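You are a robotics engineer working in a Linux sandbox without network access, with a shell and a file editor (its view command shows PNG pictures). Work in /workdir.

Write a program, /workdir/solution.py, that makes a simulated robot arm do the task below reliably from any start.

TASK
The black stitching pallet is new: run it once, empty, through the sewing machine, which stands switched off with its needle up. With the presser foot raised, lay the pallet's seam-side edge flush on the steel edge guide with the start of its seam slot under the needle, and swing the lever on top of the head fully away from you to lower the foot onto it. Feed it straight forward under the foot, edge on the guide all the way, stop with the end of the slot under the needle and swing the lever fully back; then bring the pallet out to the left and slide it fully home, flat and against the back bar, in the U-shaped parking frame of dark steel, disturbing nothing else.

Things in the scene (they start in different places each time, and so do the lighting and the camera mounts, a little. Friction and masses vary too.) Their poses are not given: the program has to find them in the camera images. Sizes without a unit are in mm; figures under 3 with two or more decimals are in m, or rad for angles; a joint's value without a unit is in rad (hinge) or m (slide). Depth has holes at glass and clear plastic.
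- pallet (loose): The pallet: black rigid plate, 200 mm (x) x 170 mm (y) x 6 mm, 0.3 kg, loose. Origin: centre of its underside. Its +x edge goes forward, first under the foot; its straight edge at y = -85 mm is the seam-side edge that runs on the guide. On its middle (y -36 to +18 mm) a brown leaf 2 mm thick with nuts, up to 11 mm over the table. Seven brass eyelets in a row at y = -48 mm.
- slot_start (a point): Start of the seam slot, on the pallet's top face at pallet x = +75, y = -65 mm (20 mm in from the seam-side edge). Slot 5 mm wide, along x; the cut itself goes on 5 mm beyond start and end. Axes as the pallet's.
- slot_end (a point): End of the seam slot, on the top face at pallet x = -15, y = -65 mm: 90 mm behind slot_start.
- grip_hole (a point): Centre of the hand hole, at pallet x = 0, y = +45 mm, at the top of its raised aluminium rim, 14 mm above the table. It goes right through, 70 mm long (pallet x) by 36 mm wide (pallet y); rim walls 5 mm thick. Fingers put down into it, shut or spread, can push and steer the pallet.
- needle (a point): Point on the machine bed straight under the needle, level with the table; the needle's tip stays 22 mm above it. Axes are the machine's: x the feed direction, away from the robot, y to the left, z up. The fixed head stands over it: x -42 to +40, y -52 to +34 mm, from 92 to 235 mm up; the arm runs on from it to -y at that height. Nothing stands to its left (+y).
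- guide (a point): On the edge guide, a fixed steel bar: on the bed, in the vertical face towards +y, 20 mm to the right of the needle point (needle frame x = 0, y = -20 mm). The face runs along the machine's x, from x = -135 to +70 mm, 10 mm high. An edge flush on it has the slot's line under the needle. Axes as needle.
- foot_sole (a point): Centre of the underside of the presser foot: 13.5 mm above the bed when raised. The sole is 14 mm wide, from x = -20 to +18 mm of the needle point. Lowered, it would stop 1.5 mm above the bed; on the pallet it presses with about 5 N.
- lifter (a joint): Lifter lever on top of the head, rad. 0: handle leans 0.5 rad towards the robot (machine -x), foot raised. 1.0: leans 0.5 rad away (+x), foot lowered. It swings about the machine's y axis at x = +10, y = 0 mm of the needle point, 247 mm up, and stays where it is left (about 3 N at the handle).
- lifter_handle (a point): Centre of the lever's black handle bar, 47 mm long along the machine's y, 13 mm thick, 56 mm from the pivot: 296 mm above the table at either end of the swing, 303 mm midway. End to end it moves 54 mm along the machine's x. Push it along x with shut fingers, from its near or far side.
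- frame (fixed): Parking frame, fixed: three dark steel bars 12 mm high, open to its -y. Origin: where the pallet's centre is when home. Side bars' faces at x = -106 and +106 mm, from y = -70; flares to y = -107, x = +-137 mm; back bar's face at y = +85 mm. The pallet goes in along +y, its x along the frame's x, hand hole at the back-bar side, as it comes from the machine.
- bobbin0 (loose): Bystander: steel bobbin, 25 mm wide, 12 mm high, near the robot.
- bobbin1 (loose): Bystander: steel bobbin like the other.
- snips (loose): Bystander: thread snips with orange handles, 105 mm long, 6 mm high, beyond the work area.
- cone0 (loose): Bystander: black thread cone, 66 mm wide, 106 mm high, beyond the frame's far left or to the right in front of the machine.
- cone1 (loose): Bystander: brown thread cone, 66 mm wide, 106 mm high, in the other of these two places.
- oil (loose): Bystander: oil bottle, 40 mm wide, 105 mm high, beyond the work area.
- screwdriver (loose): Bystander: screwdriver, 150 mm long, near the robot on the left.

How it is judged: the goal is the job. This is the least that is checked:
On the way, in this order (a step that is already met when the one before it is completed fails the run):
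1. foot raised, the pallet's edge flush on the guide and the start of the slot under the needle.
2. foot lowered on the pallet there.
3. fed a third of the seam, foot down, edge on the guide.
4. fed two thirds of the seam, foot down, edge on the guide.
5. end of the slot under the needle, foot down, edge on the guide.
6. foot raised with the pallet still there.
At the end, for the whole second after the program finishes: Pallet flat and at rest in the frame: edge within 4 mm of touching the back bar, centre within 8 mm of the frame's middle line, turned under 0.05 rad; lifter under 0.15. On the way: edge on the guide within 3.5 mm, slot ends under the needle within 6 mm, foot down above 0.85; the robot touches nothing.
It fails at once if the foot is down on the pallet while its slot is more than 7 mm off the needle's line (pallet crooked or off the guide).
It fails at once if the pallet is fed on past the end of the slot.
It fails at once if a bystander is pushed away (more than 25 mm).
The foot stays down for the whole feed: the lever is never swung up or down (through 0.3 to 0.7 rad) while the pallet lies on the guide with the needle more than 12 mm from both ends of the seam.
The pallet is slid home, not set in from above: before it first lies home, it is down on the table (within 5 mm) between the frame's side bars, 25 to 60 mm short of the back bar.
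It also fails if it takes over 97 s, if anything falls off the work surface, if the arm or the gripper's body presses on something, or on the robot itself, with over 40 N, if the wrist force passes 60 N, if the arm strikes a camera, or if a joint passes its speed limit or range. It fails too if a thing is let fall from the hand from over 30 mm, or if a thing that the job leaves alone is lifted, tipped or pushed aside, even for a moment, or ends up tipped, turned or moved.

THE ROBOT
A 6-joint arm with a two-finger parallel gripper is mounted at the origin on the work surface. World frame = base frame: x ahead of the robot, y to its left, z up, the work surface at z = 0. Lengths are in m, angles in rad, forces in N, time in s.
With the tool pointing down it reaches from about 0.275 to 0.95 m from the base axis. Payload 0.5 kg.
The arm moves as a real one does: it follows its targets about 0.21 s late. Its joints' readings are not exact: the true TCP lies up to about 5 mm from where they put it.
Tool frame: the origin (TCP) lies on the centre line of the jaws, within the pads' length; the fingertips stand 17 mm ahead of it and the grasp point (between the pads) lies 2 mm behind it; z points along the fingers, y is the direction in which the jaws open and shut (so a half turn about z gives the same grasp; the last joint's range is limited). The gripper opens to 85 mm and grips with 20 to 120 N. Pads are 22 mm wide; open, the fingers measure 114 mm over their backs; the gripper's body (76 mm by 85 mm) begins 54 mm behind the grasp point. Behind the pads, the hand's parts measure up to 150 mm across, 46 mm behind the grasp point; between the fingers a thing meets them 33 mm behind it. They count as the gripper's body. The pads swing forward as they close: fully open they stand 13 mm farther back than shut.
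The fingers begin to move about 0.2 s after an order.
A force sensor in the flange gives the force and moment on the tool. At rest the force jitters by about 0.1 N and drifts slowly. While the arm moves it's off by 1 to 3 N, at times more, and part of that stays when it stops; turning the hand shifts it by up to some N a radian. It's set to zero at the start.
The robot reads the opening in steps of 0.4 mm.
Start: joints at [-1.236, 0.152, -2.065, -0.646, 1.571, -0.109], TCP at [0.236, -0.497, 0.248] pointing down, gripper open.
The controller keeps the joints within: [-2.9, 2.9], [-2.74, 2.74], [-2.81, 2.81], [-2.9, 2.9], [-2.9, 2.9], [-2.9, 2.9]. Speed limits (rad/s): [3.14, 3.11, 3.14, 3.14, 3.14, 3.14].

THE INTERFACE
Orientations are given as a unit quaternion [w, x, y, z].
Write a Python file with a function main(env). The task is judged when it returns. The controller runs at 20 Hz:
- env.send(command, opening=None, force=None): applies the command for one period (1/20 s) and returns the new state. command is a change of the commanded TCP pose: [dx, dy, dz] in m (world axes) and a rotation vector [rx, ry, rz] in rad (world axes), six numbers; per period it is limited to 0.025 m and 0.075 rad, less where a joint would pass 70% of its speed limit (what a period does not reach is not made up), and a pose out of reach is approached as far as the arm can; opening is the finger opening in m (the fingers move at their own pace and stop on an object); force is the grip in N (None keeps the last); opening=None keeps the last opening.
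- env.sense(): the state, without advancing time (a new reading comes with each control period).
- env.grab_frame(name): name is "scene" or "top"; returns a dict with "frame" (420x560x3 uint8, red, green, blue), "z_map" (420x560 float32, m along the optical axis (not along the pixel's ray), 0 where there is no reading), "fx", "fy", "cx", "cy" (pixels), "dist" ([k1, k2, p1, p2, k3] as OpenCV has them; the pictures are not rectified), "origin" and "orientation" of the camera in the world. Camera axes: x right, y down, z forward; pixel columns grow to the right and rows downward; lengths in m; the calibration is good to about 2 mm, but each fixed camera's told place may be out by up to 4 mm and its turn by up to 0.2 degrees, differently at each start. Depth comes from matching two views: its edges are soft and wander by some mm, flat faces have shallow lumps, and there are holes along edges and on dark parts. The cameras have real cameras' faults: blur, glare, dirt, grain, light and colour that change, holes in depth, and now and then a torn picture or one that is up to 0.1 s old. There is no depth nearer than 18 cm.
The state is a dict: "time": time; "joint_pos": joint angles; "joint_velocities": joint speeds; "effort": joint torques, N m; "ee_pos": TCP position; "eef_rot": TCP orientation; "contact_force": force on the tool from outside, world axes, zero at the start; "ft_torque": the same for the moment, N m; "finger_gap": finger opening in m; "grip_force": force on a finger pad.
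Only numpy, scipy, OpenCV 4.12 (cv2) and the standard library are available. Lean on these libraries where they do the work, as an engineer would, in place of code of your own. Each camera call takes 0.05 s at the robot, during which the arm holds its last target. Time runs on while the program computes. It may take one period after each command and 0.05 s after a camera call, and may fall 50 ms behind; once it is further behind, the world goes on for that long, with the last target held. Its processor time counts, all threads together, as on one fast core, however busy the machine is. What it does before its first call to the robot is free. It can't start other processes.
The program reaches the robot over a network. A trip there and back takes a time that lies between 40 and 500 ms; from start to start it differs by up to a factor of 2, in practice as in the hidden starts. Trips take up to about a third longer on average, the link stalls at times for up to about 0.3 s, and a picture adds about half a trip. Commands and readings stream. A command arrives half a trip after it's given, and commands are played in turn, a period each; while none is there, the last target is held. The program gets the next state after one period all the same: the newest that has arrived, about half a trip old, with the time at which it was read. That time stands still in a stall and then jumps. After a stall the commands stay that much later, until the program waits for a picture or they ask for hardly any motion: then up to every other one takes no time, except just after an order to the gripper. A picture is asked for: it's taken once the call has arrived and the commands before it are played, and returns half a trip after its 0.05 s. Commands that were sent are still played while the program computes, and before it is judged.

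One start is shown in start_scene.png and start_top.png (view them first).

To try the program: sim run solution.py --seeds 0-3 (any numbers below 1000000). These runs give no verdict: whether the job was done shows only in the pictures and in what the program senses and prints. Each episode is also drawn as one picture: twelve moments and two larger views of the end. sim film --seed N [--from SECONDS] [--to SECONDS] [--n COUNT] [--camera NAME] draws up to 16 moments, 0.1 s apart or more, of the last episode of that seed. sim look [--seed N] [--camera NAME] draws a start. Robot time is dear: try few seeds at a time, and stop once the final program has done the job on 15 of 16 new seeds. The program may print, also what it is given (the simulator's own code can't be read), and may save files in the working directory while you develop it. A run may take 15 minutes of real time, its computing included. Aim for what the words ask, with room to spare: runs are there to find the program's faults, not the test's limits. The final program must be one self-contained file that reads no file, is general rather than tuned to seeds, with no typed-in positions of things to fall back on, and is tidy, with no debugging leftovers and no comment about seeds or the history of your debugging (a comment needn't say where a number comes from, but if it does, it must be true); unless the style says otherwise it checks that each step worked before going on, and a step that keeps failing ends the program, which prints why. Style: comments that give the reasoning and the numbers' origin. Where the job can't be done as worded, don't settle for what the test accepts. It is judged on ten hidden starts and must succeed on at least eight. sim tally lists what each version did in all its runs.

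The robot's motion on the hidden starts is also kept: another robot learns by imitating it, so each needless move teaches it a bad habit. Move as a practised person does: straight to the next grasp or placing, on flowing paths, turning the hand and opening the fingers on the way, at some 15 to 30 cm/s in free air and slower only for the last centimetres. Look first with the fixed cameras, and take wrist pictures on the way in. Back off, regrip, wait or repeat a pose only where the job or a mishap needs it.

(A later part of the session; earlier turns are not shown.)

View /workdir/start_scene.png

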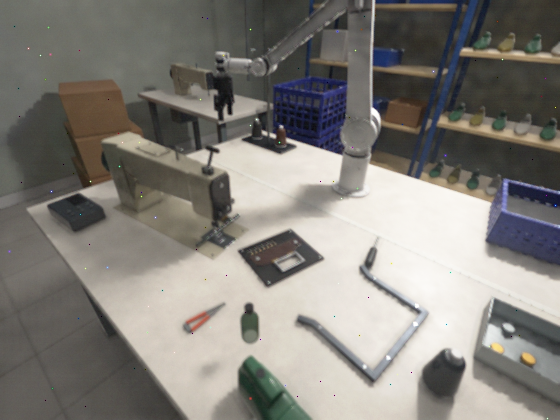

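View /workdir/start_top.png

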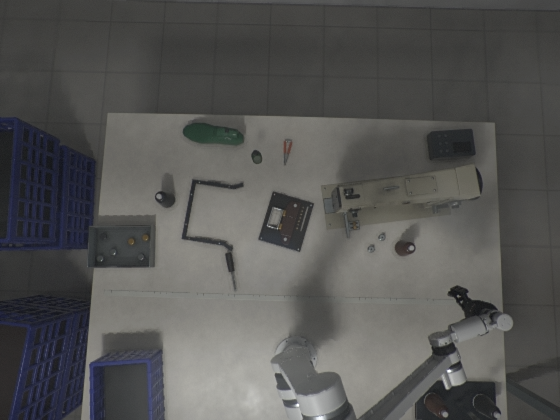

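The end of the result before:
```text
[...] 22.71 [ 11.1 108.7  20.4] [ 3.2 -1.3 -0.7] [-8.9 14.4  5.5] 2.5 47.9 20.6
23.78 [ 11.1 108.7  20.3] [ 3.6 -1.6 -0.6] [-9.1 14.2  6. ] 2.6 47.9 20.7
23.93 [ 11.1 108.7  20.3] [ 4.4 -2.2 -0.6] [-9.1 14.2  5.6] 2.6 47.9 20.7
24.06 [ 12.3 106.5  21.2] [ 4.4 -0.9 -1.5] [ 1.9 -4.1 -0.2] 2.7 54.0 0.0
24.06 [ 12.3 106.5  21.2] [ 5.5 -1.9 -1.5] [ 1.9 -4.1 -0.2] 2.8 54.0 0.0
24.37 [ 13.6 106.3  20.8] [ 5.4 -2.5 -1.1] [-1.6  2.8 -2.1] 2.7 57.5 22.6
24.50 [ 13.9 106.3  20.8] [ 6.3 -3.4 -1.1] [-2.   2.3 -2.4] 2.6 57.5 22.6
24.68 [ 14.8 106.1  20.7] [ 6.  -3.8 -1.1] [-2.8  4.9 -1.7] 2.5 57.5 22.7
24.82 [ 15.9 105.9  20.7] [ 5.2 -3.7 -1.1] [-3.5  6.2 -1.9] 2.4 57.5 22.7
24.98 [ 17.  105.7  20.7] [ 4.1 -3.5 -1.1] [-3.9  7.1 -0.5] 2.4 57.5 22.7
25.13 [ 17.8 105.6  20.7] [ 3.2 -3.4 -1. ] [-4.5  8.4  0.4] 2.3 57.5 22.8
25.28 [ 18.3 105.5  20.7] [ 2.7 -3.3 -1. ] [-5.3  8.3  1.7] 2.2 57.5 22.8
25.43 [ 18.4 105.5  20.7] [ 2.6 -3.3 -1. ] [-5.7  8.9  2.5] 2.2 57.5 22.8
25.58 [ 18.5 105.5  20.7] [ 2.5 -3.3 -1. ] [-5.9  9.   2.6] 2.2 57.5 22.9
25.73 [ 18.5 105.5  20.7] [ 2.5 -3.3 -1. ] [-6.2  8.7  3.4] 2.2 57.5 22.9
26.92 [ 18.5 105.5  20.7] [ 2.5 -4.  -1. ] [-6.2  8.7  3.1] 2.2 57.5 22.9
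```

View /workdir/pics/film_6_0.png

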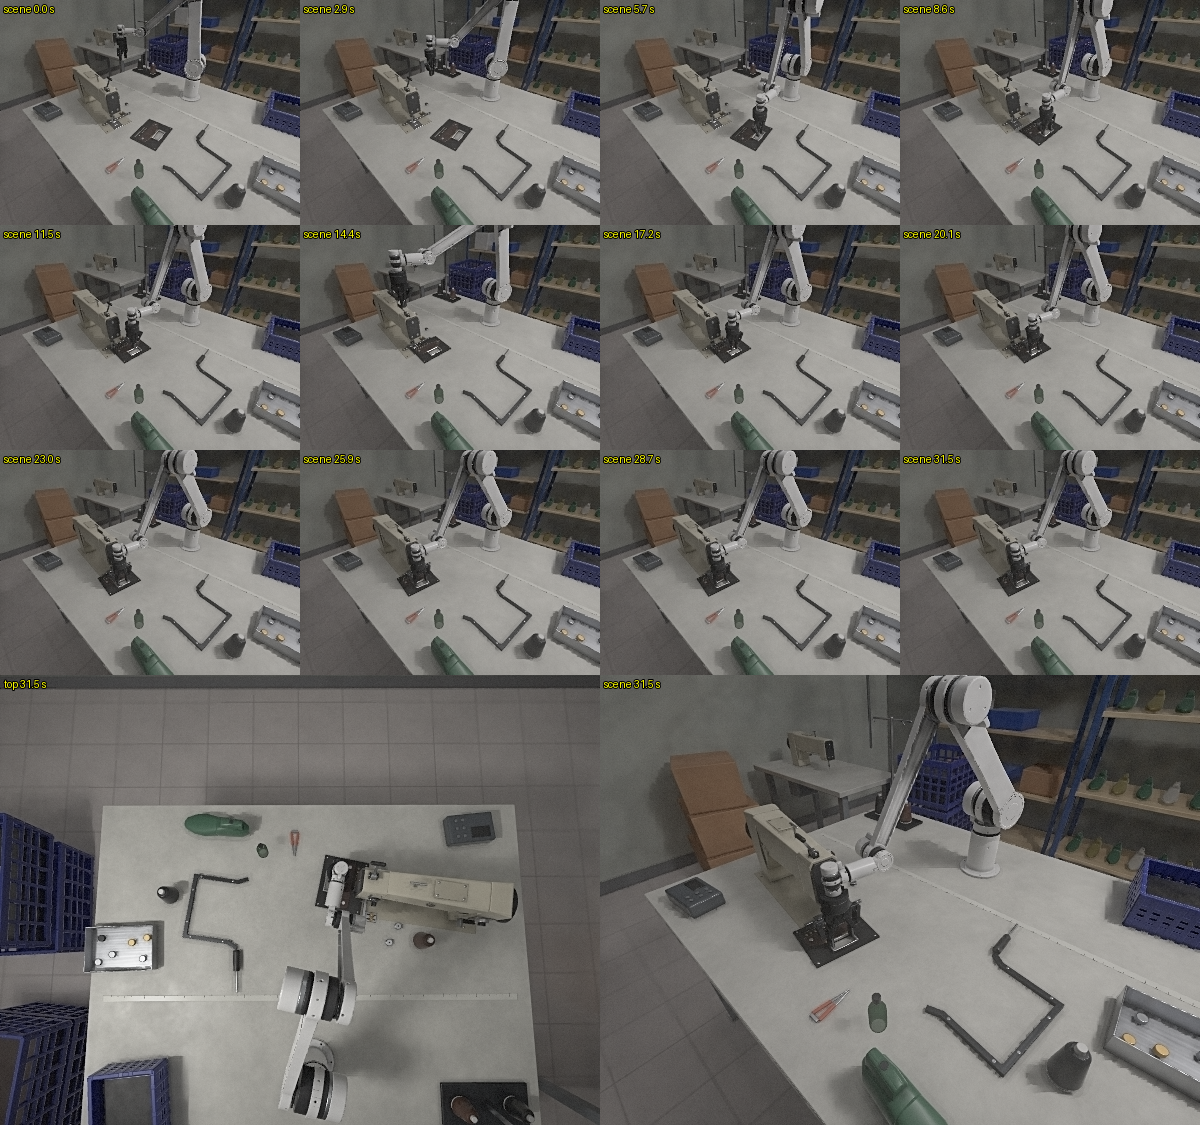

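```bash
cd /workdir; cat > exp_body.py <<'E'

def main(env):
    global GRIP_FORCE
    np.set_printoptions(precision=1,suppress=True)
    j=Job(env); a=j.arm
    def pause(t): a.wait(lambda:False,t)
    hole=hand_pose(j.pallet,HOLE,.04); a.opening=.024
    a.move([(at_height(hole,.14),.28,.08),(hole,.28,0)]); pause(.6)
    z0=a.pose[2]
    for i in range(30): a.send(a.target+[0,0,.00007,0])
    pause(.5); print("tiny z steps 2.1 ->",(a.pose[2]-z0)*1000)
    for z in(25,22.5,20,17.5,15):
        a.opening=.036; pause(.3); a.move([(at_height(hole,z*MM),.02,0)]); pause(.4); f0=a.force
        out=[]
        for GRIP_FORCE in(20,60):
            a.opening=.064; pause(.6); out+=["%.1f"%(a.state["finger_gap"]*1000),a.force-f0]
        GRIP_FORCE=20
        print("z %.1f"%(a.pose[2]*1000),f0,*out)
    a.opening=.036; pause(.4); a.move([(at_height(hole,.018),.02,0)]); pause(.3); a.opening=.064; pause(.5); j.see_pallet()
    j.lay_on_guide()
    def grip(hole,approach):
        a.opening=.036; a.move(approach+[(at_height(hole,.036),.28,0)],.01); a.touch(np.array([0,0,-1.]),.018); 
    j.grip=grip; j.swing_lever(1); j.lever=1
    R=np.eye(3); R[:2,:2]=turn(j.machine[2])
    for force,z,lean in((80,17,0.5),(40,17,0.5),(80,20,0.5)):
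        GRIP_FORCE=20; a.opening=.036; pause(.4); a.move([(at_height(a.target,z*MM),.02,0)]); pause(.4); f0=a.force
        GRIP_FORCE=force; a.opening=.064; pause(.6); print("force",force,"z",z,"gap",a.state["finger_gap"],(a.force-f0)@R)
        j.lies_at("start",j.machine,SEAM_START,1); start=a.target.copy()
        for x in(-45,-15,12):
            a.move([(j.holding(j.machine,np.array([x,65-lean])*MM),.05,0)]); print("    F",(a.force-f0)@R,"Tz %.2f"%a.state["ft_torque"][2],"gap %.1f"%(a.state["finger_gap"]*1000),"z %.1f"%(a.pose[2]*1000),"yaw %.3f"%(a.pose[3]-j.machine[2]),j.hold*1000)
        pause(.6); j.lies_at("end",j.machine,np.array([.012,.065]),1); print(j.hold*1000,(a.target-a.pose)[:3]@R*1000)
        a.move([(start,.06,0)]); pause(.3)
E
cat solution.py exp_body.py > exp.py; sim run exp.py --seeds 0
```

```text
seed 0: stopped at 14.54 s: the program stopped with an error, or used up its computing time (14.54 s, 0.18 s of it while the program computed)
  peaks (forces smoothed over 0.04 s; joint_speed as a share of its limit): {'wrist_N': 51.95, 'joint_speed': 0.23}
  printed:
    Traceback (most recent call last):
      File "/workdir/exp.py", line 618, in main
        a.opening=.036; pause(.3); a.move([(at_height(hole,z*MM),.02,0)]); pause(.4); f0=a.force
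                                   ~~~~~~^^^^^^^^^^^^^^^^^^^^^^^^^^^^^^^^
      File "/workdir/exp.py", line 380, in move
        raise JobError("the hand ran into something")
    program.JobError: the hand ran into something
    tiny z steps 2.1 -> 1.133028021845922
    z 25.7 [ 1.6 -0.9  0.6] 58.6 [ 0.   0.  -1.8] 64.0 [ 0.3  0.3 -0.8]
    z 23.3 [ 2.  -0.3  0.2] 64.0 [-0.2 -0.1 -0. ] 64.0 [-0.3 -0.2 -0.4]
    z 20.5 [-3.3 -0.4 12.2] 64.0 [  4.9  -0.5 -12.2] 64.0 [  5.1  -0.5 -12.2]
seed 0 drawn, picture: /workdir/pics/film_7_0.png
1 run
```

```bash
cd /workdir; sim film --seed 0 --from 8.2 --to 11.2 --n 12 --camera scene; ls -t pics | head -3
```

View /workdir/pics/film_7_0.png

```text
picture: /workdir/pics/part_0_0.png
part_0_0.png
film_7_0.png
film_6_0.png
```

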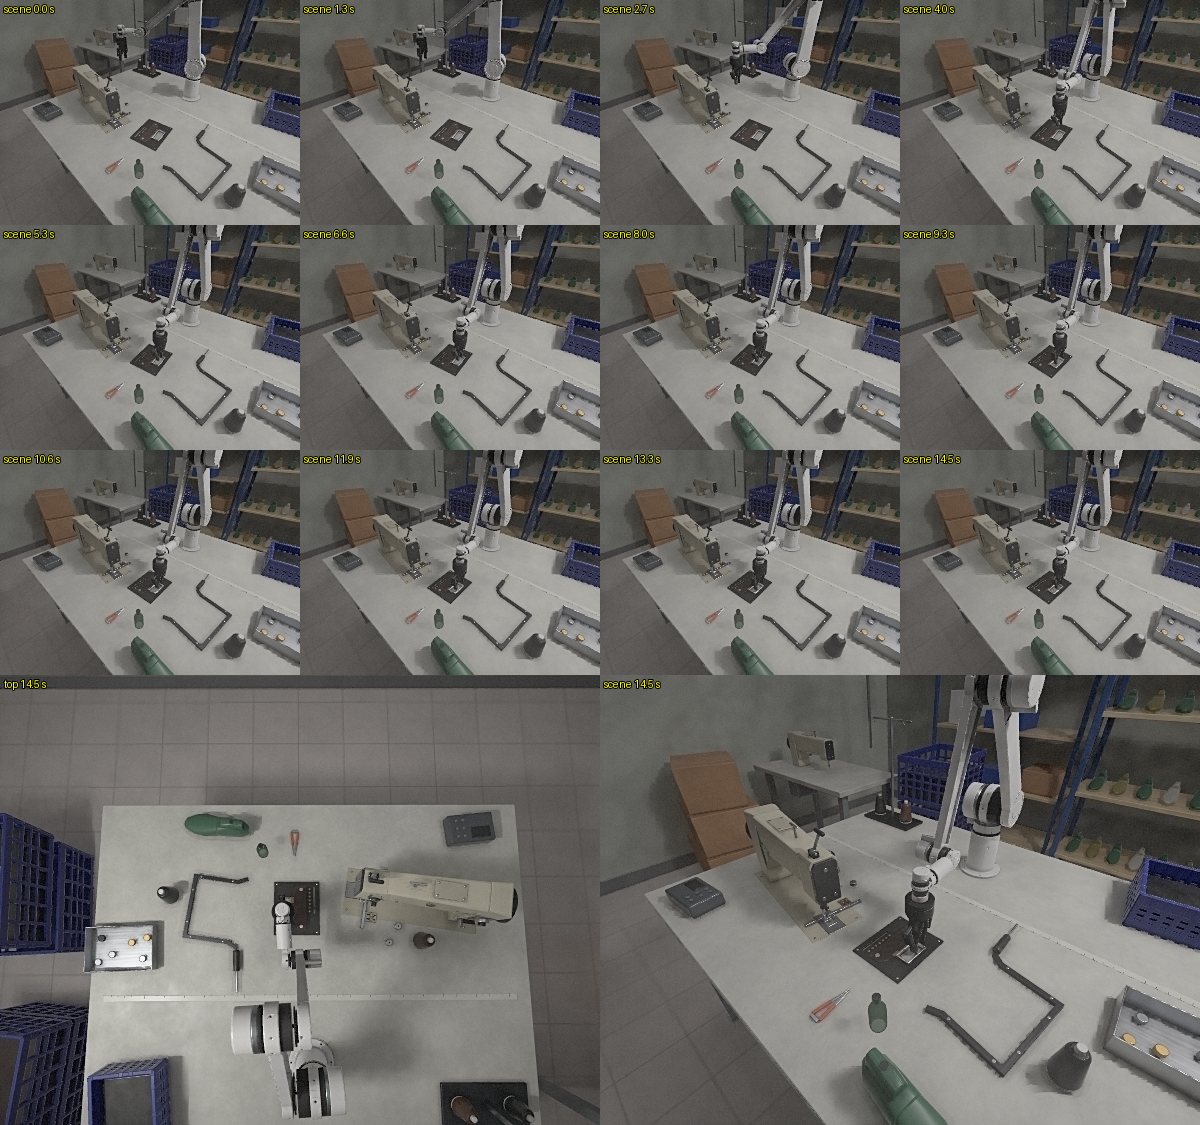

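```bash
cd /workdir; python3 - <<'E'
s=open("exp_body.py").read()
a=s.index("    z0=a.pose[2]"); b=s.index("    j.lay_on_guide()")
s=s[:a]+'''    for z in(21,19.5,18,16.5,15,13.5):
        a.opening=.040 if z<20 else .036; pause(.35); a.move([(at_height(hole,z*MM),.012,0)]); pause(.4); f0=a.force
        a.opening=.064; pause(.6)
        print("z %.1f"%(a.pose[2]*1000),f0,"%.1f"%(a.state["finger_gap"]*1000),a.force-f0)
        if f0[2]>6: break
    a.opening=.038; pause(.4); a.move([(at_height(hole,.018),.02,0)]); pause(.3); a.opening=.064; pause(.5); j.see_pallet()
'''+s[b:]
s=s.replace("((80,17,0.5),(40,17,0.5),(80,20,0.5))","((20,15.5,0.5),(50,15.5,0.5),(90,15.5,0.5),(50,17.5,0.5))").replace("GRIP_FORCE=20; a.opening=.036; pause(.4)","GRIP_FORCE=20; a.opening=.040; pause(.4)")
open("exp_body.py","w").write(s)
E
cat solution.py exp_body.py > exp.py; sim run exp.py --seeds 0
```

```text
seed 0: ran (58.64 s, 0.52 s of it while the program computed)
  peaks (forces smoothed over 0.04 s; joint_speed as a share of its limit): {'wrist_N': 44.09, 'joint_speed': 0.24}
  printed:
    z 21.6 [ 1.7 -0.3  0.3] 57.8 [ 0.2  0.1 -2.5]
    z 20.1 [ 1.9 -0.6 -0.1] 47.1 [-0.   0.1 -1.9]
    z 18.5 [ 1.9 -0.4  0. ] 46.0 [ 0.5  0.1 -2.2]
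    z 16.9 [ 2.3 -0.8 -0.3] 44.4 [ 0.4  0.4 -1.7]
    z 15.5 [ 1.8 -0.7  0.5] 44.0 [-0.2  0.3 -0.6]
    z 15.1 [-7.5 -1.6 16. ] 44.0 [ 2.2  0.9 -3.6]
     20.4 s  seam start: off by +0.3 mm in x, -0.2 mm in y, +0.003 rad
     24.9 s  lever away: stop met +0.9 mm from where expected
    force 20 z 15.5 gap 0.044045 [-0.7 -0.3  0.4]
     31.3 s  start: off by +1.3 mm in x, -0.1 mm in y, +0.009 rad
        F [-10.7   6.    8.8] Tz -0.28 gap 44.0 z 15.9 yaw -0.001 [-1.1 43.7]
        F [-11.5   6.1   9. ] Tz -0.30 gap 44.0 z 15.8 yaw -0.001 [-1.1 43.7]
        F [-10.6   5.1   7.8] Tz -0.38 gap 44.0 z 15.8 yaw -0.002 [-1.1 43.7]
     34.3 s  end: off by -3.6 mm in x, +0.6 mm in y, -0.021 rad
    [ 1.2 42.3] [ 1.1  0.3 -0.3]
    force 50 z 15.5 gap 0.045577 [ 1.9  0.  -1. ]
     37.8 s  start: off by +2.1 mm in x, +2.0 mm in y, +0.033 rad
        F [-10.3   1.6   2.6] Tz -0.94 gap 45.6 z 16.2 yaw -0.002 [-1.6 41.6]
        F [-14.1   7.7   4.5] Tz -1.70 gap 45.6 z 16.0 yaw -0.007 [-1.6 41.6]
        F [-14.2   8.7   4.8] Tz -0.94 gap 45.6 z 15.9 yaw -0.006 [-1.6 41.6]
     40.7 s  end: off by -7.0 mm in x, +0.7 mm in y, -0.004 rad
    [ 0.1 39.4] [ 5.2  0.9 -0.4]
    force 90 z 15.5 gap 0.046726 [ 1.4 -0.9 -1.4]
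     45.0 s  start: off by +1.8 mm in x, +1.7 mm in y, +0.023 rad
        F [-6.1  2.5 -2.5] Tz -0.88 gap 46.7 z 15.8 yaw -0.001 [-2.5 41.6]
        F [-9.1  9.7 -1.8] Tz -1.84 gap 46.7 z 15.2 yaw -0.007 [-2.5 41.6]
        F [-10.6  11.4  -0.1] Tz -2.05 gap 46.7 z 15.1 yaw -0.010 [-2.5 41.6]
     48.0 s  end: off by -5.2 mm in x, -0.4 mm in y, -0.010 rad
    [-0.1 41.1] [2.4 0.5 0.4]
    force 50 z 17.5 gap 0.046726 [ 2.8 -0.4 -3.5]
     51.7 s  start: off by +1.6 mm in x, +2.0 mm in y, +0.039 rad
        F [-5.9  2.8 -2.9] Tz -0.97 gap 46.7 z 18.1 yaw -0.001 [-1.5 41.3]
        F [-6.2  4.6 -2.2] Tz -1.17 gap 47.1 z 17.7 yaw -0.004 [-1.5 41.3]
        F [-9.   8.  -0.6] Tz -1.10 gap 47.1 z 17.6 yaw -0.005 [-1.5 41.3]
     55.3 s  end: off by -4.5 mm in x, +0.4 mm in y, -0.006 rad
    [ 0.3 39.5] [ 2.5  0.9 -0.1]
seed 0 drawn, picture: /workdir/pics/film_8_0.png
1 run
```

```bash
cd /workdir; python3 - <<'E'
s=open("solution.py").read()
def between(a,b,new):
    global s
    assert s.count(a)==1,(a,s.count(a)); i=s.index(a); j=s.index(b,i); s=s[:i]+new+s[j:]
between("# TCP heights at the hole.","ACCELERATION = 0.5",'''# The last 8 mm of a finger is thin, with a step above it, so the fingers hold the 14 mm rim
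# well only with their tips almost on the table.  They are put down until they touch it;
# spreading then draws the tips 1.5 mm back up.  (All measured, like the two heights below.)
ENTRY_GAP = 30 * MM         # leaves 7 mm at each end of the hole
HELD_GAP = 44 * MM          # the 70 mm hole less two fingers
RIM_Z, TABLE_Z = 30.5 * MM, 16.5 * MM       # TCP heights at which the tips meet rim and table
ARM_ERROR = 5 * MM          # how far the arm's readings may be out (given)
CLEAR_Z = 70 * MM           # height to which the hand rises straight out of the hole
# A light grip lets a bar turn the pallet flush with itself.  The foot's drag, 110 mm to the side
# of the hand, twists the pallet in that grip, but not in one of 50 N or more (measured).
LIGHT_GRIP, FIRM_GRIP = 20, 70

FREE_SPEED, SLIDE_SPEED, LEVER_SPEED, FEED_SPEED = 0.28, 0.18, 0.08, 0.05
# An order takes about 0.3 s to act, while force builds at 3 N/mm sideways, 8 N/mm at the lever
# and 16 N/mm downwards (measured).  These speeds keep a touch well under the wrist's 60 N.
BAR_TOUCH, LEVER_TOUCH, RIM_TOUCH, TABLE_TOUCH = 0.015, 0.009, 0.010, 0.005
''')
between("        self.opening = None\n","        # While the pallet is held","        self.opening, self.grip_force = None, LIGHT_GRIP\n")
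s=s.replace("force=GRIP_FORCE)","force=self.grip_force)")
between("    def move(self, legs","        poses, speeds, steps",'''    def move(self, legs, end_speed=0.0, opening=None):
        """Flow through legs of (pose, speed, corner radius).  An end speed leads into a touch.
        An opening is ordered halfway, when the fingers are clear of what they have left."""
''')
between("            self.send(np.array([np.interp","            if np.linalg.norm(self.state[",'''            if opening is not None and t > times[-1] / 2:
                self.opening = opening
            self.send(np.array([np.interp(t, times, column) for column in poses.T]))
''')
between("    def touch(self","def at_height",'''    def touch(self, direction, distance, speed, catch_up=True):
        """Creep along a direction for at most a distance; True if something pushed back."""
        start, before, heading = self.target, self.force, np.append(direction, 0)
        gone, idle, last_time = 0.0, 0, None
        while idle < 30:
            lead = (self.target - self.pose) @ heading
            # 4.5 N is more than the sensor wanders at this pace.
            if (before - self.state["contact_force"]) @ direction > 4.5:
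                # The target runs ahead of the arm: take it back at once, or the force keeps growing.
                self.send(self.target - lead * heading)
                return True
            if gone >= distance and (lead < 2 * MM or not catch_up):
                break
            # Joint friction and lag explain this much lead.  With more, or with no fresh reading,
            # the link has stalled or the arm is still catching up: do not run further ahead.
            if gone < distance and lead < 3 * MM + 0.22 * speed and self.state["time"] != last_time:
                gone, idle = min(gone + speed * PERIOD, distance), 0
            else:
                idle += 1
            last_time = self.state["time"]
            self.send(start + gone * heading)
        return False

    def settle(self):
        """Wait out the arm's lag, until it has all but stopped."""
        self.wait(lambda: False, 0.3)
        self.wait(lambda: np.abs(self.state["joint_velocities"]).max() < 0.015, 0.7)

    def spread(self, force, unloaded):
        """Spread the fingers in the hole; True if their thick parts stop on its end walls."""
        self.opening = HELD_GAP + 20 * MM
        self.wait(lambda: self.state["grip_force"] > LIGHT_GRIP / 2 and self.state["finger_gap"] > HELD_GAP - 2 * MM, 1.2)
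        if abs(self.state["finger_gap"] - HELD_GAP) > 3 * MM:
            return False
        # Tighten only now: a firm grip that is too shallow would squeeze the pallet out.
        self.grip_force, self.unloaded = force, unloaded
        self.send(self.target)
        return True

    def release(self):
        """Let go.  The target goes to where the arm is, so that it does not spring on when freed."""
        self.target[2] += self.z_trim
        self.unloaded, self.z_trim, self.opening = None, 0.0, 0.0
        self.send(self.pose)
        if not self.wait(lambda: self.state["finger_gap"] < HELD_GAP - MM, 1.5):
            raise JobError("the fingers do not let go of the pallet")
        self.grip_force = LIGHT_GRIP


''')
between("        self.hold = HOLE ","    def report",'''        # The arm's TCP reading in the frame of the pallet as the camera sees it: now, and just after
        # gripping, when nothing bends the fingers.
        self.hold = self.relaxed_hold = HOLE
        self.grip_z = None      # TCP reading with the tips on the table, once that has been felt
        self.lever = -1         # the side to which the handle should lean now

    def run(self):
        # Coming down from 140 mm keeps the fingertips above the 106 mm cones on the way.
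        above = hand_pose(self.pallet, HOLE, 0.14)
        self.grip([(above, FREE_SPEED, 0.08)], LIGHT_GRIP)
        self.lay_on_guide()
        self.grip(self.swing_lever(+1), FIRM_GRIP)
        self.feed()
        self.grip(self.swing_lever(-1), LIGHT_GRIP)
        self.park()

''')
s=s.replace("np.linalg.norm(hold - self.hold) > 3 * MM","np.linalg.norm(hold - self.hold) > 4.5 * MM")
between("    def grip(self","    def slide_to_stop",'''    def grip(self, approach, force):
        """Follow legs that end over the hand hole, put the fingers down into it and spread them."""
        arm, down = self.arm, np.array([0, 0, -1.0])
        hole = approach[-1][0][[0, 1, 3]]
        # The 22 mm fingers have 7 mm to spare on each side.  If they land on the rim, the hole
        # lies further than that to one side or the other.
        for sideways in (0, 7 * MM, -7 * MM):
            felt = self.grip_z is not None
            table_z, doubt = (self.grip_z, 1.5 * MM) if felt else (TABLE_Z, ARM_ERROR)
            above = hand_pose(hole, (0, sideways), table_z + RIM_Z - TABLE_Z + doubt)
            arm.move(approach + [(above, FREE_SPEED, 0)], end_speed=RIM_TOUCH, opening=ENTRY_GAP)
            unloaded = arm.force[2]
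            if felt:
                arm.touch(down, above[2] - table_z, RIM_TOUCH)
            elif not arm.touch(down, RIM_Z - TABLE_Z, RIM_TOUCH, catch_up=False):
                arm.touch(down, 2 * doubt + 2 * MM, TABLE_TOUCH)
            depth = arm.pose[2]
            if depth < table_z + (RIM_Z - TABLE_Z) / 2:
                if arm.spread(force, unloaded):
                    self.grip_z = self.grip_z if felt else depth
                    self.see_pallet()
                    self.relaxed_hold = self.hold
                    return
                arm.opening = ENTRY_GAP
            self.report("the fingers missed the hand hole")
            approach = [(at_height(arm.target, above[2] + 5 * MM), SLIDE_SPEED, 3 * MM)]
        raise JobError("cannot get the fingers into the hand hole")

''')
s=s.replace("""0)], end_speed=TOUCH_SPEED)
            touched = arm.touch(inward, 14 * MM)""","""0)], end_speed=BAR_TOUCH)
            touched = arm.touch(inward, 14 * MM, BAR_TOUCH)""")
between("    def swing_lever","        def over_head",'''    def swing_lever(self, side):
        """Leave the pallet and push the handle to its far (+1) or near (-1) stop.  Returns the legs
        that lead back over the hand hole."""
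        arm, machine = self.arm, self.machine
        over_hole = hand_pose(machine, to_local(machine, self.pallet[:2]) + self.relaxed_hold, LEVER_Z)
        self.grip_z = arm.pose[2]
        arm.release()

''')
s=s.replace("""so hold[0] is the arm's offset from the camera in x.
            return hand_pose(machine, (x + self.hold[0], y), LEVER_Z)""","""so the hold's x is the arm's offset from the camera.
            return hand_pose(machine, (x + self.relaxed_hold[0], y), LEVER_Z)""")
s=s.replace("""end_speed=TOUCH_SPEED)
        touched = arm.touch(push, 16 * MM)""","""end_speed=LEVER_TOUCH)
        touched = arm.touch(push, 16 * MM, LEVER_TOUCH)""")
between("        self.grip(hole, [(over_head(stop","    def clearances",'''        return [(over_head(stop - side * 15 * MM), FREE_SPEED, 10 * MM), (over_hole, FREE_SPEED, bend)]

    def feed(self):
        arm = self.arm
        # Aiming 1 mm into the guide holds the edge on it with about 3 N.  Under the foot's drag, arm
        # and fingers give by 3.5 to 7 mm (measured), so the hand aims most of that further on.
        lean, give = np.array([0, -1 * MM]), np.array([4.5 * MM, 0])
        arm.move([(self.holding(self.machine, SEAM_START + lean + (8 * MM, 0)), FEED_SPEED, 4 * MM),
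                  (self.holding(self.machine, SEAM_END + lean + give), FEED_SPEED, 0)])
        for _ in range(TRIES):
            arm.settle()
            if self.lies_at("seam end", self.machine, SEAM_END, 2.5 * MM):
                return
            short = SEAM_END - to_local(self.machine, self.pallet[:2])
            arm.move([(arm.target + np.append(axis(self.machine, *short), 0), BAR_TOUCH, 0)])
        raise JobError("cannot stop with the end of the slot under the needle")

''')
open("solution.py","w").write(s)
E
grep -n "TOUCH_SPEED\|GRIP_Z\|GRIP_FORCE\|ABOVE_RIM" solution.py; cat solution.py wrap.py > dev.py; sim run dev.py --seeds 0-1
```

```text
seed 0: ran (41.86 s, 0.96 s of it while the program computed)
  peaks (forces smoothed over 0.04 s; joint_speed as a share of its limit): {'wrist_N': 24.91, 'joint_speed': 0.24}
  printed:
      1.2 s  pallet [0.5214 0.0458 0.1444] machine [ 0.6075 -0.1875 -0.1491] frame [ 0.5439  0.3511 -0.1514]   hold [ 0. 45.]
     11.5 s  seam start: off by +0.8 mm in x, -0.6 mm in y, +0.000 rad   hold [-0.3 44.4]
     15.6 s  lever away: stop met +0.7 mm from where expected   hold [-0.3 44.4]
     23.8 s  seam end: off by +0.3 mm in x, +0.6 mm in y, -0.027 rad   hold [ 1.1 41.7]
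     28.2 s  lever back: stop met +0.6 mm from where expected   hold [ 1.1 41.7]
     38.5 s  parked: off by +1.3 mm in x, -0.4 mm in y, -0.008 rad   hold [ 1.1 44.7]
    Done: the pallet has been through the machine and is parked.
    saved 60750
seed 1: ran (42.48 s, 0.92 s of it while the program computed)
  peaks (forces smoothed over 0.04 s; joint_speed as a share of its limit): {'wrist_N': 21.97, 'joint_speed': 0.26}
  printed:
      1.1 s  pallet [ 0.4961  0.0316 -0.0581] machine [ 0.6002 -0.1531  0.1498] frame [0.5431 0.3253 0.0142]   hold [ 0. 45.]
     11.0 s  seam start: off by +0.2 mm in x, -0.3 mm in y, +0.010 rad   hold [ 0.3 44.7]
     15.1 s  lever away: stop met -0.1 mm from where expected   hold [ 0.3 44.7]
     23.1 s  seam end: off by +4.9 mm in x, +0.8 mm in y, -0.014 rad   hold [-0.5 42.5]
     24.1 s  seam end: off by +3.1 mm in x, -0.5 mm in y, -0.005 rad   hold [-1.8 44.5]
     25.0 s  seam end: off by -1.8 mm in x, -0.7 mm in y, -0.006 rad   hold [-0.8 44.1]
     29.6 s  lever back: stop met +1.6 mm from where expected   hold [-0.8 44.1]
     38.8 s  parked: off by -1.3 mm in x, -0.5 mm in y, +0.008 rad   hold [ 1.6 44.5]
    Done: the pallet has been through the machine and is parked.
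    saved 60016
seed 0 drawn, picture: /workdir/pics/film_10_0.png
seed 1 drawn, picture: /workdir/pics/film_10_1.png
2 run
```

```bash
cd /workdir; cat > evl.py <<'E'
from edge import *
import pickle,sys,solution as S
np.set_printoptions(precision=1,suppress=True,linewidth=200)
for name in sys.argv[1:]:
    log,pics,ev,m,fr,o=pickle.load(open(f"data/r_{name}.pkl",'rb'))
    class E:
        def grab_frame(s,n): return s.f
    e=E(); e.f=pics[0][2]; c=S.Camera(e); fx=S.placed(S.GUIDE,m)+S.placed(S.FRAME,fr); print(name)
    for t,i in ev:
        T=View([pics[i][2]]); V=View([pics[i+1][2]]); e.f=pics[i+1][2]; P=c.look()
        if t.startswith("pallet"):
            q=c.find(P,S.PALLET,"p"); qs=edgefit(V,q); off=edgefit(T,q)-qs; so=qs-q; continue
        ref,cen=(fr,np.zeros(2)) if t=="end" else (m,S.SEAM_START if "away" in t else S.SEAM_END)
        q=c.fit(P,S.PALLET,np.r_[S.to_world(ref,cen),ref[2]],fx)
        f=lambda q:np.r_[S.to_local(ref,q[:2])-cen,q[2]-ref[2]]*1000
        print("  ",t[:10],"depth",f(q),"scene colour",f(edgefit(V,q)),"top colour",f(edgefit(T,q+off)-off*[1,1,0]),"handle",S.handle_side(P,m))
E
python3 evl.py 60750 60016; python3 lg.py 60750 3 20 25;echo; python3 lg.py 60016 3 19.3 26.5
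```

View /workdir/pics/film_10_1.png

```text
60750
   lever away depth [ 1.   1.  -0.3] scene colour [ 0.3  0.3 -5.2] top colour [-2.1  1.9 -7.8] handle 1
   lever back depth [  1.4   1.2 -20. ] scene colour [  0.8   0.1 -24.5] top colour [ -1.9   4.  -19.1] handle -1
   end depth [ 1.7 -0.1 -1.6] scene colour [-6496.2    14.6    -0.7] top colour [0.6 7.1 1.9] handle -1
60016
   lever away depth [ 1.5 -0.4 11.6] scene colour [ 1.2  0.4 -3.3] top colour [ 3.4  2.7 -7. ] handle 1
   lever back depth [ -3.9  -0.5 -15.3] scene colour [-1.9 -0.1 -4. ] top colour [-3.9 -0.5 -3.2] handle -1
   end depth [-1.1 -0.6  9.6] scene colour [-1.2  0.3 -3.7] top colour [ -2.7 -10.3   2.5] handle -1
20.13 [-74.  108.2  18.5] [-0.2  0.1 -2.3] [ 3.9 -1.1  0.4] 0.0 29.9 0.0
20.28 [-74.1 108.2  17.2] [-0.2  0.1 -1.1] [ 3.6 -1.8  0.2] 0.0 29.9 0.0
20.43 [-74.  108.2  16.9] [-0.2  0.1 -0.8] [ 4.  -1.8 -0.2] 0.0 29.9 0.0
20.57 [-74.  108.2  16.9] [-0.2  0.1 -0.8] [ 4.1 -1.6  0. ] 0.0 38.3 0.0
21.02 [-74.3 108.3  16.4] [ 0.7 -0.1 -0.3] [ 3.4 -0.1 -2.9] -0.0 46.7 70.4
21.17 [-74.3 108.3  16.4] [ 7.3 -1.1 -0.3] [ 2.9  1.1 -2.6] -0.1 46.7 70.4
21.31 [-73.7 108.4  16.1] [14.1 -1.4 -0. ] [-7.2  4.6  6.3] -0.2 46.7 72.1
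21.48 [-68.2 108.3  16.1] [16.1 -1.3  0. ] [-7.4  6.3  6.4] -0.3 46.7 72.3
21.61 [-62.3 108.1  16.1] [17.6 -1.2  0.1] [-9.3  8.8  8.3] -0.2 46.7 72.7
21.76 [-55.3 108.   16. ] [18.  -1.   0.1] [-10.7  12.   11.5] -0.1 46.7 73.1
21.93 [-47.4 107.9  16. ] [17.5 -0.9  0.2] [-12.5  14.5  13.7] 0.1 46.7 73.3
22.07 [-40.5 107.8  16. ] [18.  -0.9  0.2] [-11.   13.   11.5] 0.3 46.7 73.0
22.15 [-36.4 107.8  16. ] [21.3 -0.8  0.2] [-11.3  13.2   9.1] 0.5 46.7 72.9
22.36 [-26.6 107.7  16. ] [18.9 -0.7  0.1] [-10.4  13.5   7.5] 0.7 46.7 72.5
22.52 [-23.2 107.7  16. ] [22.9 -0.7  0.1] [-10.2  12.7   7.2] 0.8 46.7 72.5
22.68 [-18.4 107.7  16. ] [25.5 -0.7  0.1] [-9.6 11.7  5.1] 0.9 46.7 72.2
22.82 [-12.1 107.6  16. ] [26.5 -0.6  0.1] [-8.7 13.3  4.3] 1.0 46.7 72.1
22.98 [ -4.4 107.6  16. ] [23.8 -0.6  0.1] [-9.2 11.8  3.2] 1.0 46.7 71.9
23.12 [  2.5 107.5  16. ] [16.8 -0.5  0.1] [-8.3 12.2  2.6] 1.1 46.7 71.7
23.25 [  9.1 107.4  16. ] [10.3 -0.5  0.1] [-7.5 11.5  2.2] 1.1 46.7 71.6
23.42 [ 14.7 107.4  16. ] [ 4.6 -0.4  0.1] [-7.2 11.8  2. ] 1.1 46.7 71.6
23.57 [ 16.2 107.4  16. ] [ 3.2 -0.4  0.1] [-6.8 11.4  1.5] 1.1 46.7 71.5
23.99 [ 16.6 107.3  16. ] [-0.  0.  0.] [-7.5 11.   1.6] 0.0 46.7 71.5
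24.06 [ 16.6 107.3  16. ] [-0. -0.  0.] [-6.8 11.   0.8] 0.0 46.7 71.4
24.31 [ 17.2 106.8  16.5] [-0.6  0.5 -0.5] [1.4 3.1 0.7] 0.0 42.9 2.1
24.44 [ 18.  105.1  17.2] [-1.4  2.3  4.4] [ 3.6 -1.7  0.2] 0.0 23.4 0.0
24.60 [ 18.  105.1  17.2] [-1.5  2.3 21.2] [ 3.6 -0.7  0. ] 0.0 0.8 0.0
24.76 [ 18.  105.1  17.2] [-0.3  2.3 49.1] [ 3.  -0.8 -0.1] 0.0 0.0 0.0
24.92 [ 17.2 105.3  20. ] [ 8.1  2.4 84.2] [ 4.  -1.3 -1.5] 0.0 0.0 0.0

19.38 [-76.2 109.7  20. ] [ 1.3 -0.1 -3.4] [-0.7 -0.7  0.3] 0.0 29.9 0.0
19.52 [-76.1 109.7  18.5] [ 1.2 -0.  -2.4] [-1.2 -1.1  0. ] 0.0 29.9 0.0
19.66 [-75.4 109.4  17.5] [ 0.4  0.3 -1.5] [-1.9 -0.3  0.7] 0.0 29.9 0.0
19.82 [-75.1 109.3  16.8] [ 0.2  0.4 -0.7] [-1.5 -0.6  0.2] 0.0 29.9 0.0
19.97 [-74.9 109.2  16.8] [-0.   0.4 -0.7] [-1.3 -0.2  0.3] 0.0 30.6 0.0
20.12 [-74.8 109.2  16.7] [-0.1  0.4 -0.7] [-0.2  0.4 -2.5] -0.0 44.0 20.1
20.55 [-74.8 109.2  16.7] [ 4.8  0.  -0.6] [-0.2 -0.1 -3.1] -0.1 46.7 70.3
20.70 [-74.5 109.3  16.6] [12.  -0.4 -0.6] [-3.9  1.1 -1.8] -0.2 46.7 70.4
20.86 [-70.9 109.4  16.2] [15.8 -0.5 -0.1] [-8.7  2.4  1.6] -0.2 46.7 71.4
20.99 [-65.1 109.3  16.1] [17.4 -0.4 -0.1] [-8.7  3.4  3. ] -0.2 46.7 71.5
21.15 [-57.4 109.2  16.1] [17.3 -0.3 -0. ] [-8.9  3.3  2.6] -0.2 46.7 71.6
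21.30 [-49.9 109.1  16.1] [17.3 -0.2 -0. ] [-8.5  3.2  3.5] -0.2 46.7 71.5
21.45 [-42.5 109.   16.1] [17.2 -0.1 -0. ] [-8.2  2.4  2.5] -0.1 46.7 71.4
21.59 [-35.9 109.   16.1] [18.1 -0.1 -0. ] [-7.9  1.9  1.5] -0.1 46.7 71.3
21.75 [-28.1 108.9  16.1] [17.9  0.  -0. ] [-7.2  1.4  0.8] -0.1 46.7 71.2
21.91 [-20.3 108.8  16.1] [17.5  0.1 -0. ] [-8.1  1.  -0.1] -0.1 46.7 71.1
22.06 [-12.8 108.7  16.1] [17.5  0.2 -0. ] [-6.1  0.9 -0.4] -0.1 46.7 71.0
22.21 [ -5.3 108.6  16.1] [17.4  0.3 -0. ] [-6.   0.8 -0.8] -0.1 46.7 71.0
22.35 [  1.8 108.5  16.1] [16.9  0.4 -0. ] [-6.7  0.3 -0.6] -0.1 46.7 70.9
22.49 [  9.3 108.4  16.1] [10.3  0.5 -0.1] [-6.1 -0.1 -1.4] -0.2 46.7 70.7
22.65 [ 16.3 108.3  16.3] [ 3.2  0.6 -0.3] [-5.6 -0.5 -2.5] -0.3 46.7 70.7
22.78 [ 18.5 108.3  16.4] [ 1.   0.6 -0.3] [-4.9 -0.4 -2.6] -0.3 46.7 70.7
23.21 [ 19.5 108.3  16.4] [-0.6  0.5 -0.3] [-5.1  0.  -2.7] -0.4 46.7 70.7
23.39 [ 19.6 108.3  16.4] [-2.5  0.2 -0.3] [-5.1 -0.3 -2.7] -0.5 46.7 70.7
23.54 [ 19.6 108.3  16.4] [-4.2 -0.1 -0.3] [-5.3 -0.1 -2.5] -0.6 46.7 70.7
23.68 [ 19.5 108.3  16.4] [-4.8 -0.2 -0.4] [-3.7 -0.4 -3. ] -0.7 46.7 70.7
23.84 [ 18.3 108.7  16.1] [-3.7 -0.6 -0. ] [ 1.7 -2.5 -1.5] -0.8 46.7 71.0
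24.25 [ 15.6 108.8  16. ] [-1.3 -0.6  0. ] [ 3.3  1.6 -0. ] -0.8 46.7 71.2
24.38 [ 15.3 108.6  16. ] [-2.5 -0.2  0. ] [ 3.7  3.  -1.1] -0.9 46.7 71.2
24.56 [ 14.8 108.5  16.1] [-3.2  0.1 -0. ] [ 4.3  2.4 -1.3] -0.9 46.7 71.1
24.70 [ 13.6 108.5  16.1] [-2.   0.1 -0. ] [ 4.3  2.1 -0.8] -0.9 46.7 71.2
24.85 [ 12.6 108.5  16.1] [-1.   0.1 -0. ] [ 4.3  0.7 -0.5] -1.0 46.7 71.2
25.28 [ 12.3 108.5  16.1] [ 0.  0. -0.] [ 4.9  0.9 -0.6] 0.0 46.7 71.2
25.43 [ 12.3 108.5  16.2] [ 0.1  0.  -0.1] [ 3.1  0.9 -2.3] 0.0 46.7 70.9
25.56 [ 12.3 108.4  16.3] [ 0.1  0.  -0.3] [ 3.6  0.6 -3.2] 0.0 46.0 47.3
25.74 [ 12.1 107.5  17.2] [0.2 0.9 1.4] [ 1.2 -0.4  4.6] 0.0 19.5 2.4
25.88 [ 11.9 107.6  17. ] [ 0.5  0.8 14.6] [-0.3  0.   0.8] 0.0 0.4 0.5
26.03 [ 11.6 107.7  19.6] [ 1.1  0.8 36.3] [-0.9 -0.9 -0.6] 0.0 0.0 0.0
26.18 [ 12.1 107.5  32.3] [ 6.   1.1 58.6] [-0.8 -0.5 -1.3] 0.0 0.0 0.0
26.32 [ 12.5 107.4  53. ] [16.7  1.5 78.3] [-0.1  0.2 -1. ] 0.0 0.0 0.0
26.48 [ 14.2 106.8  84.3] [26.1  2.3 87.5] [-1.7  0.7 -2.5] 0.0 0.0 0.0
```

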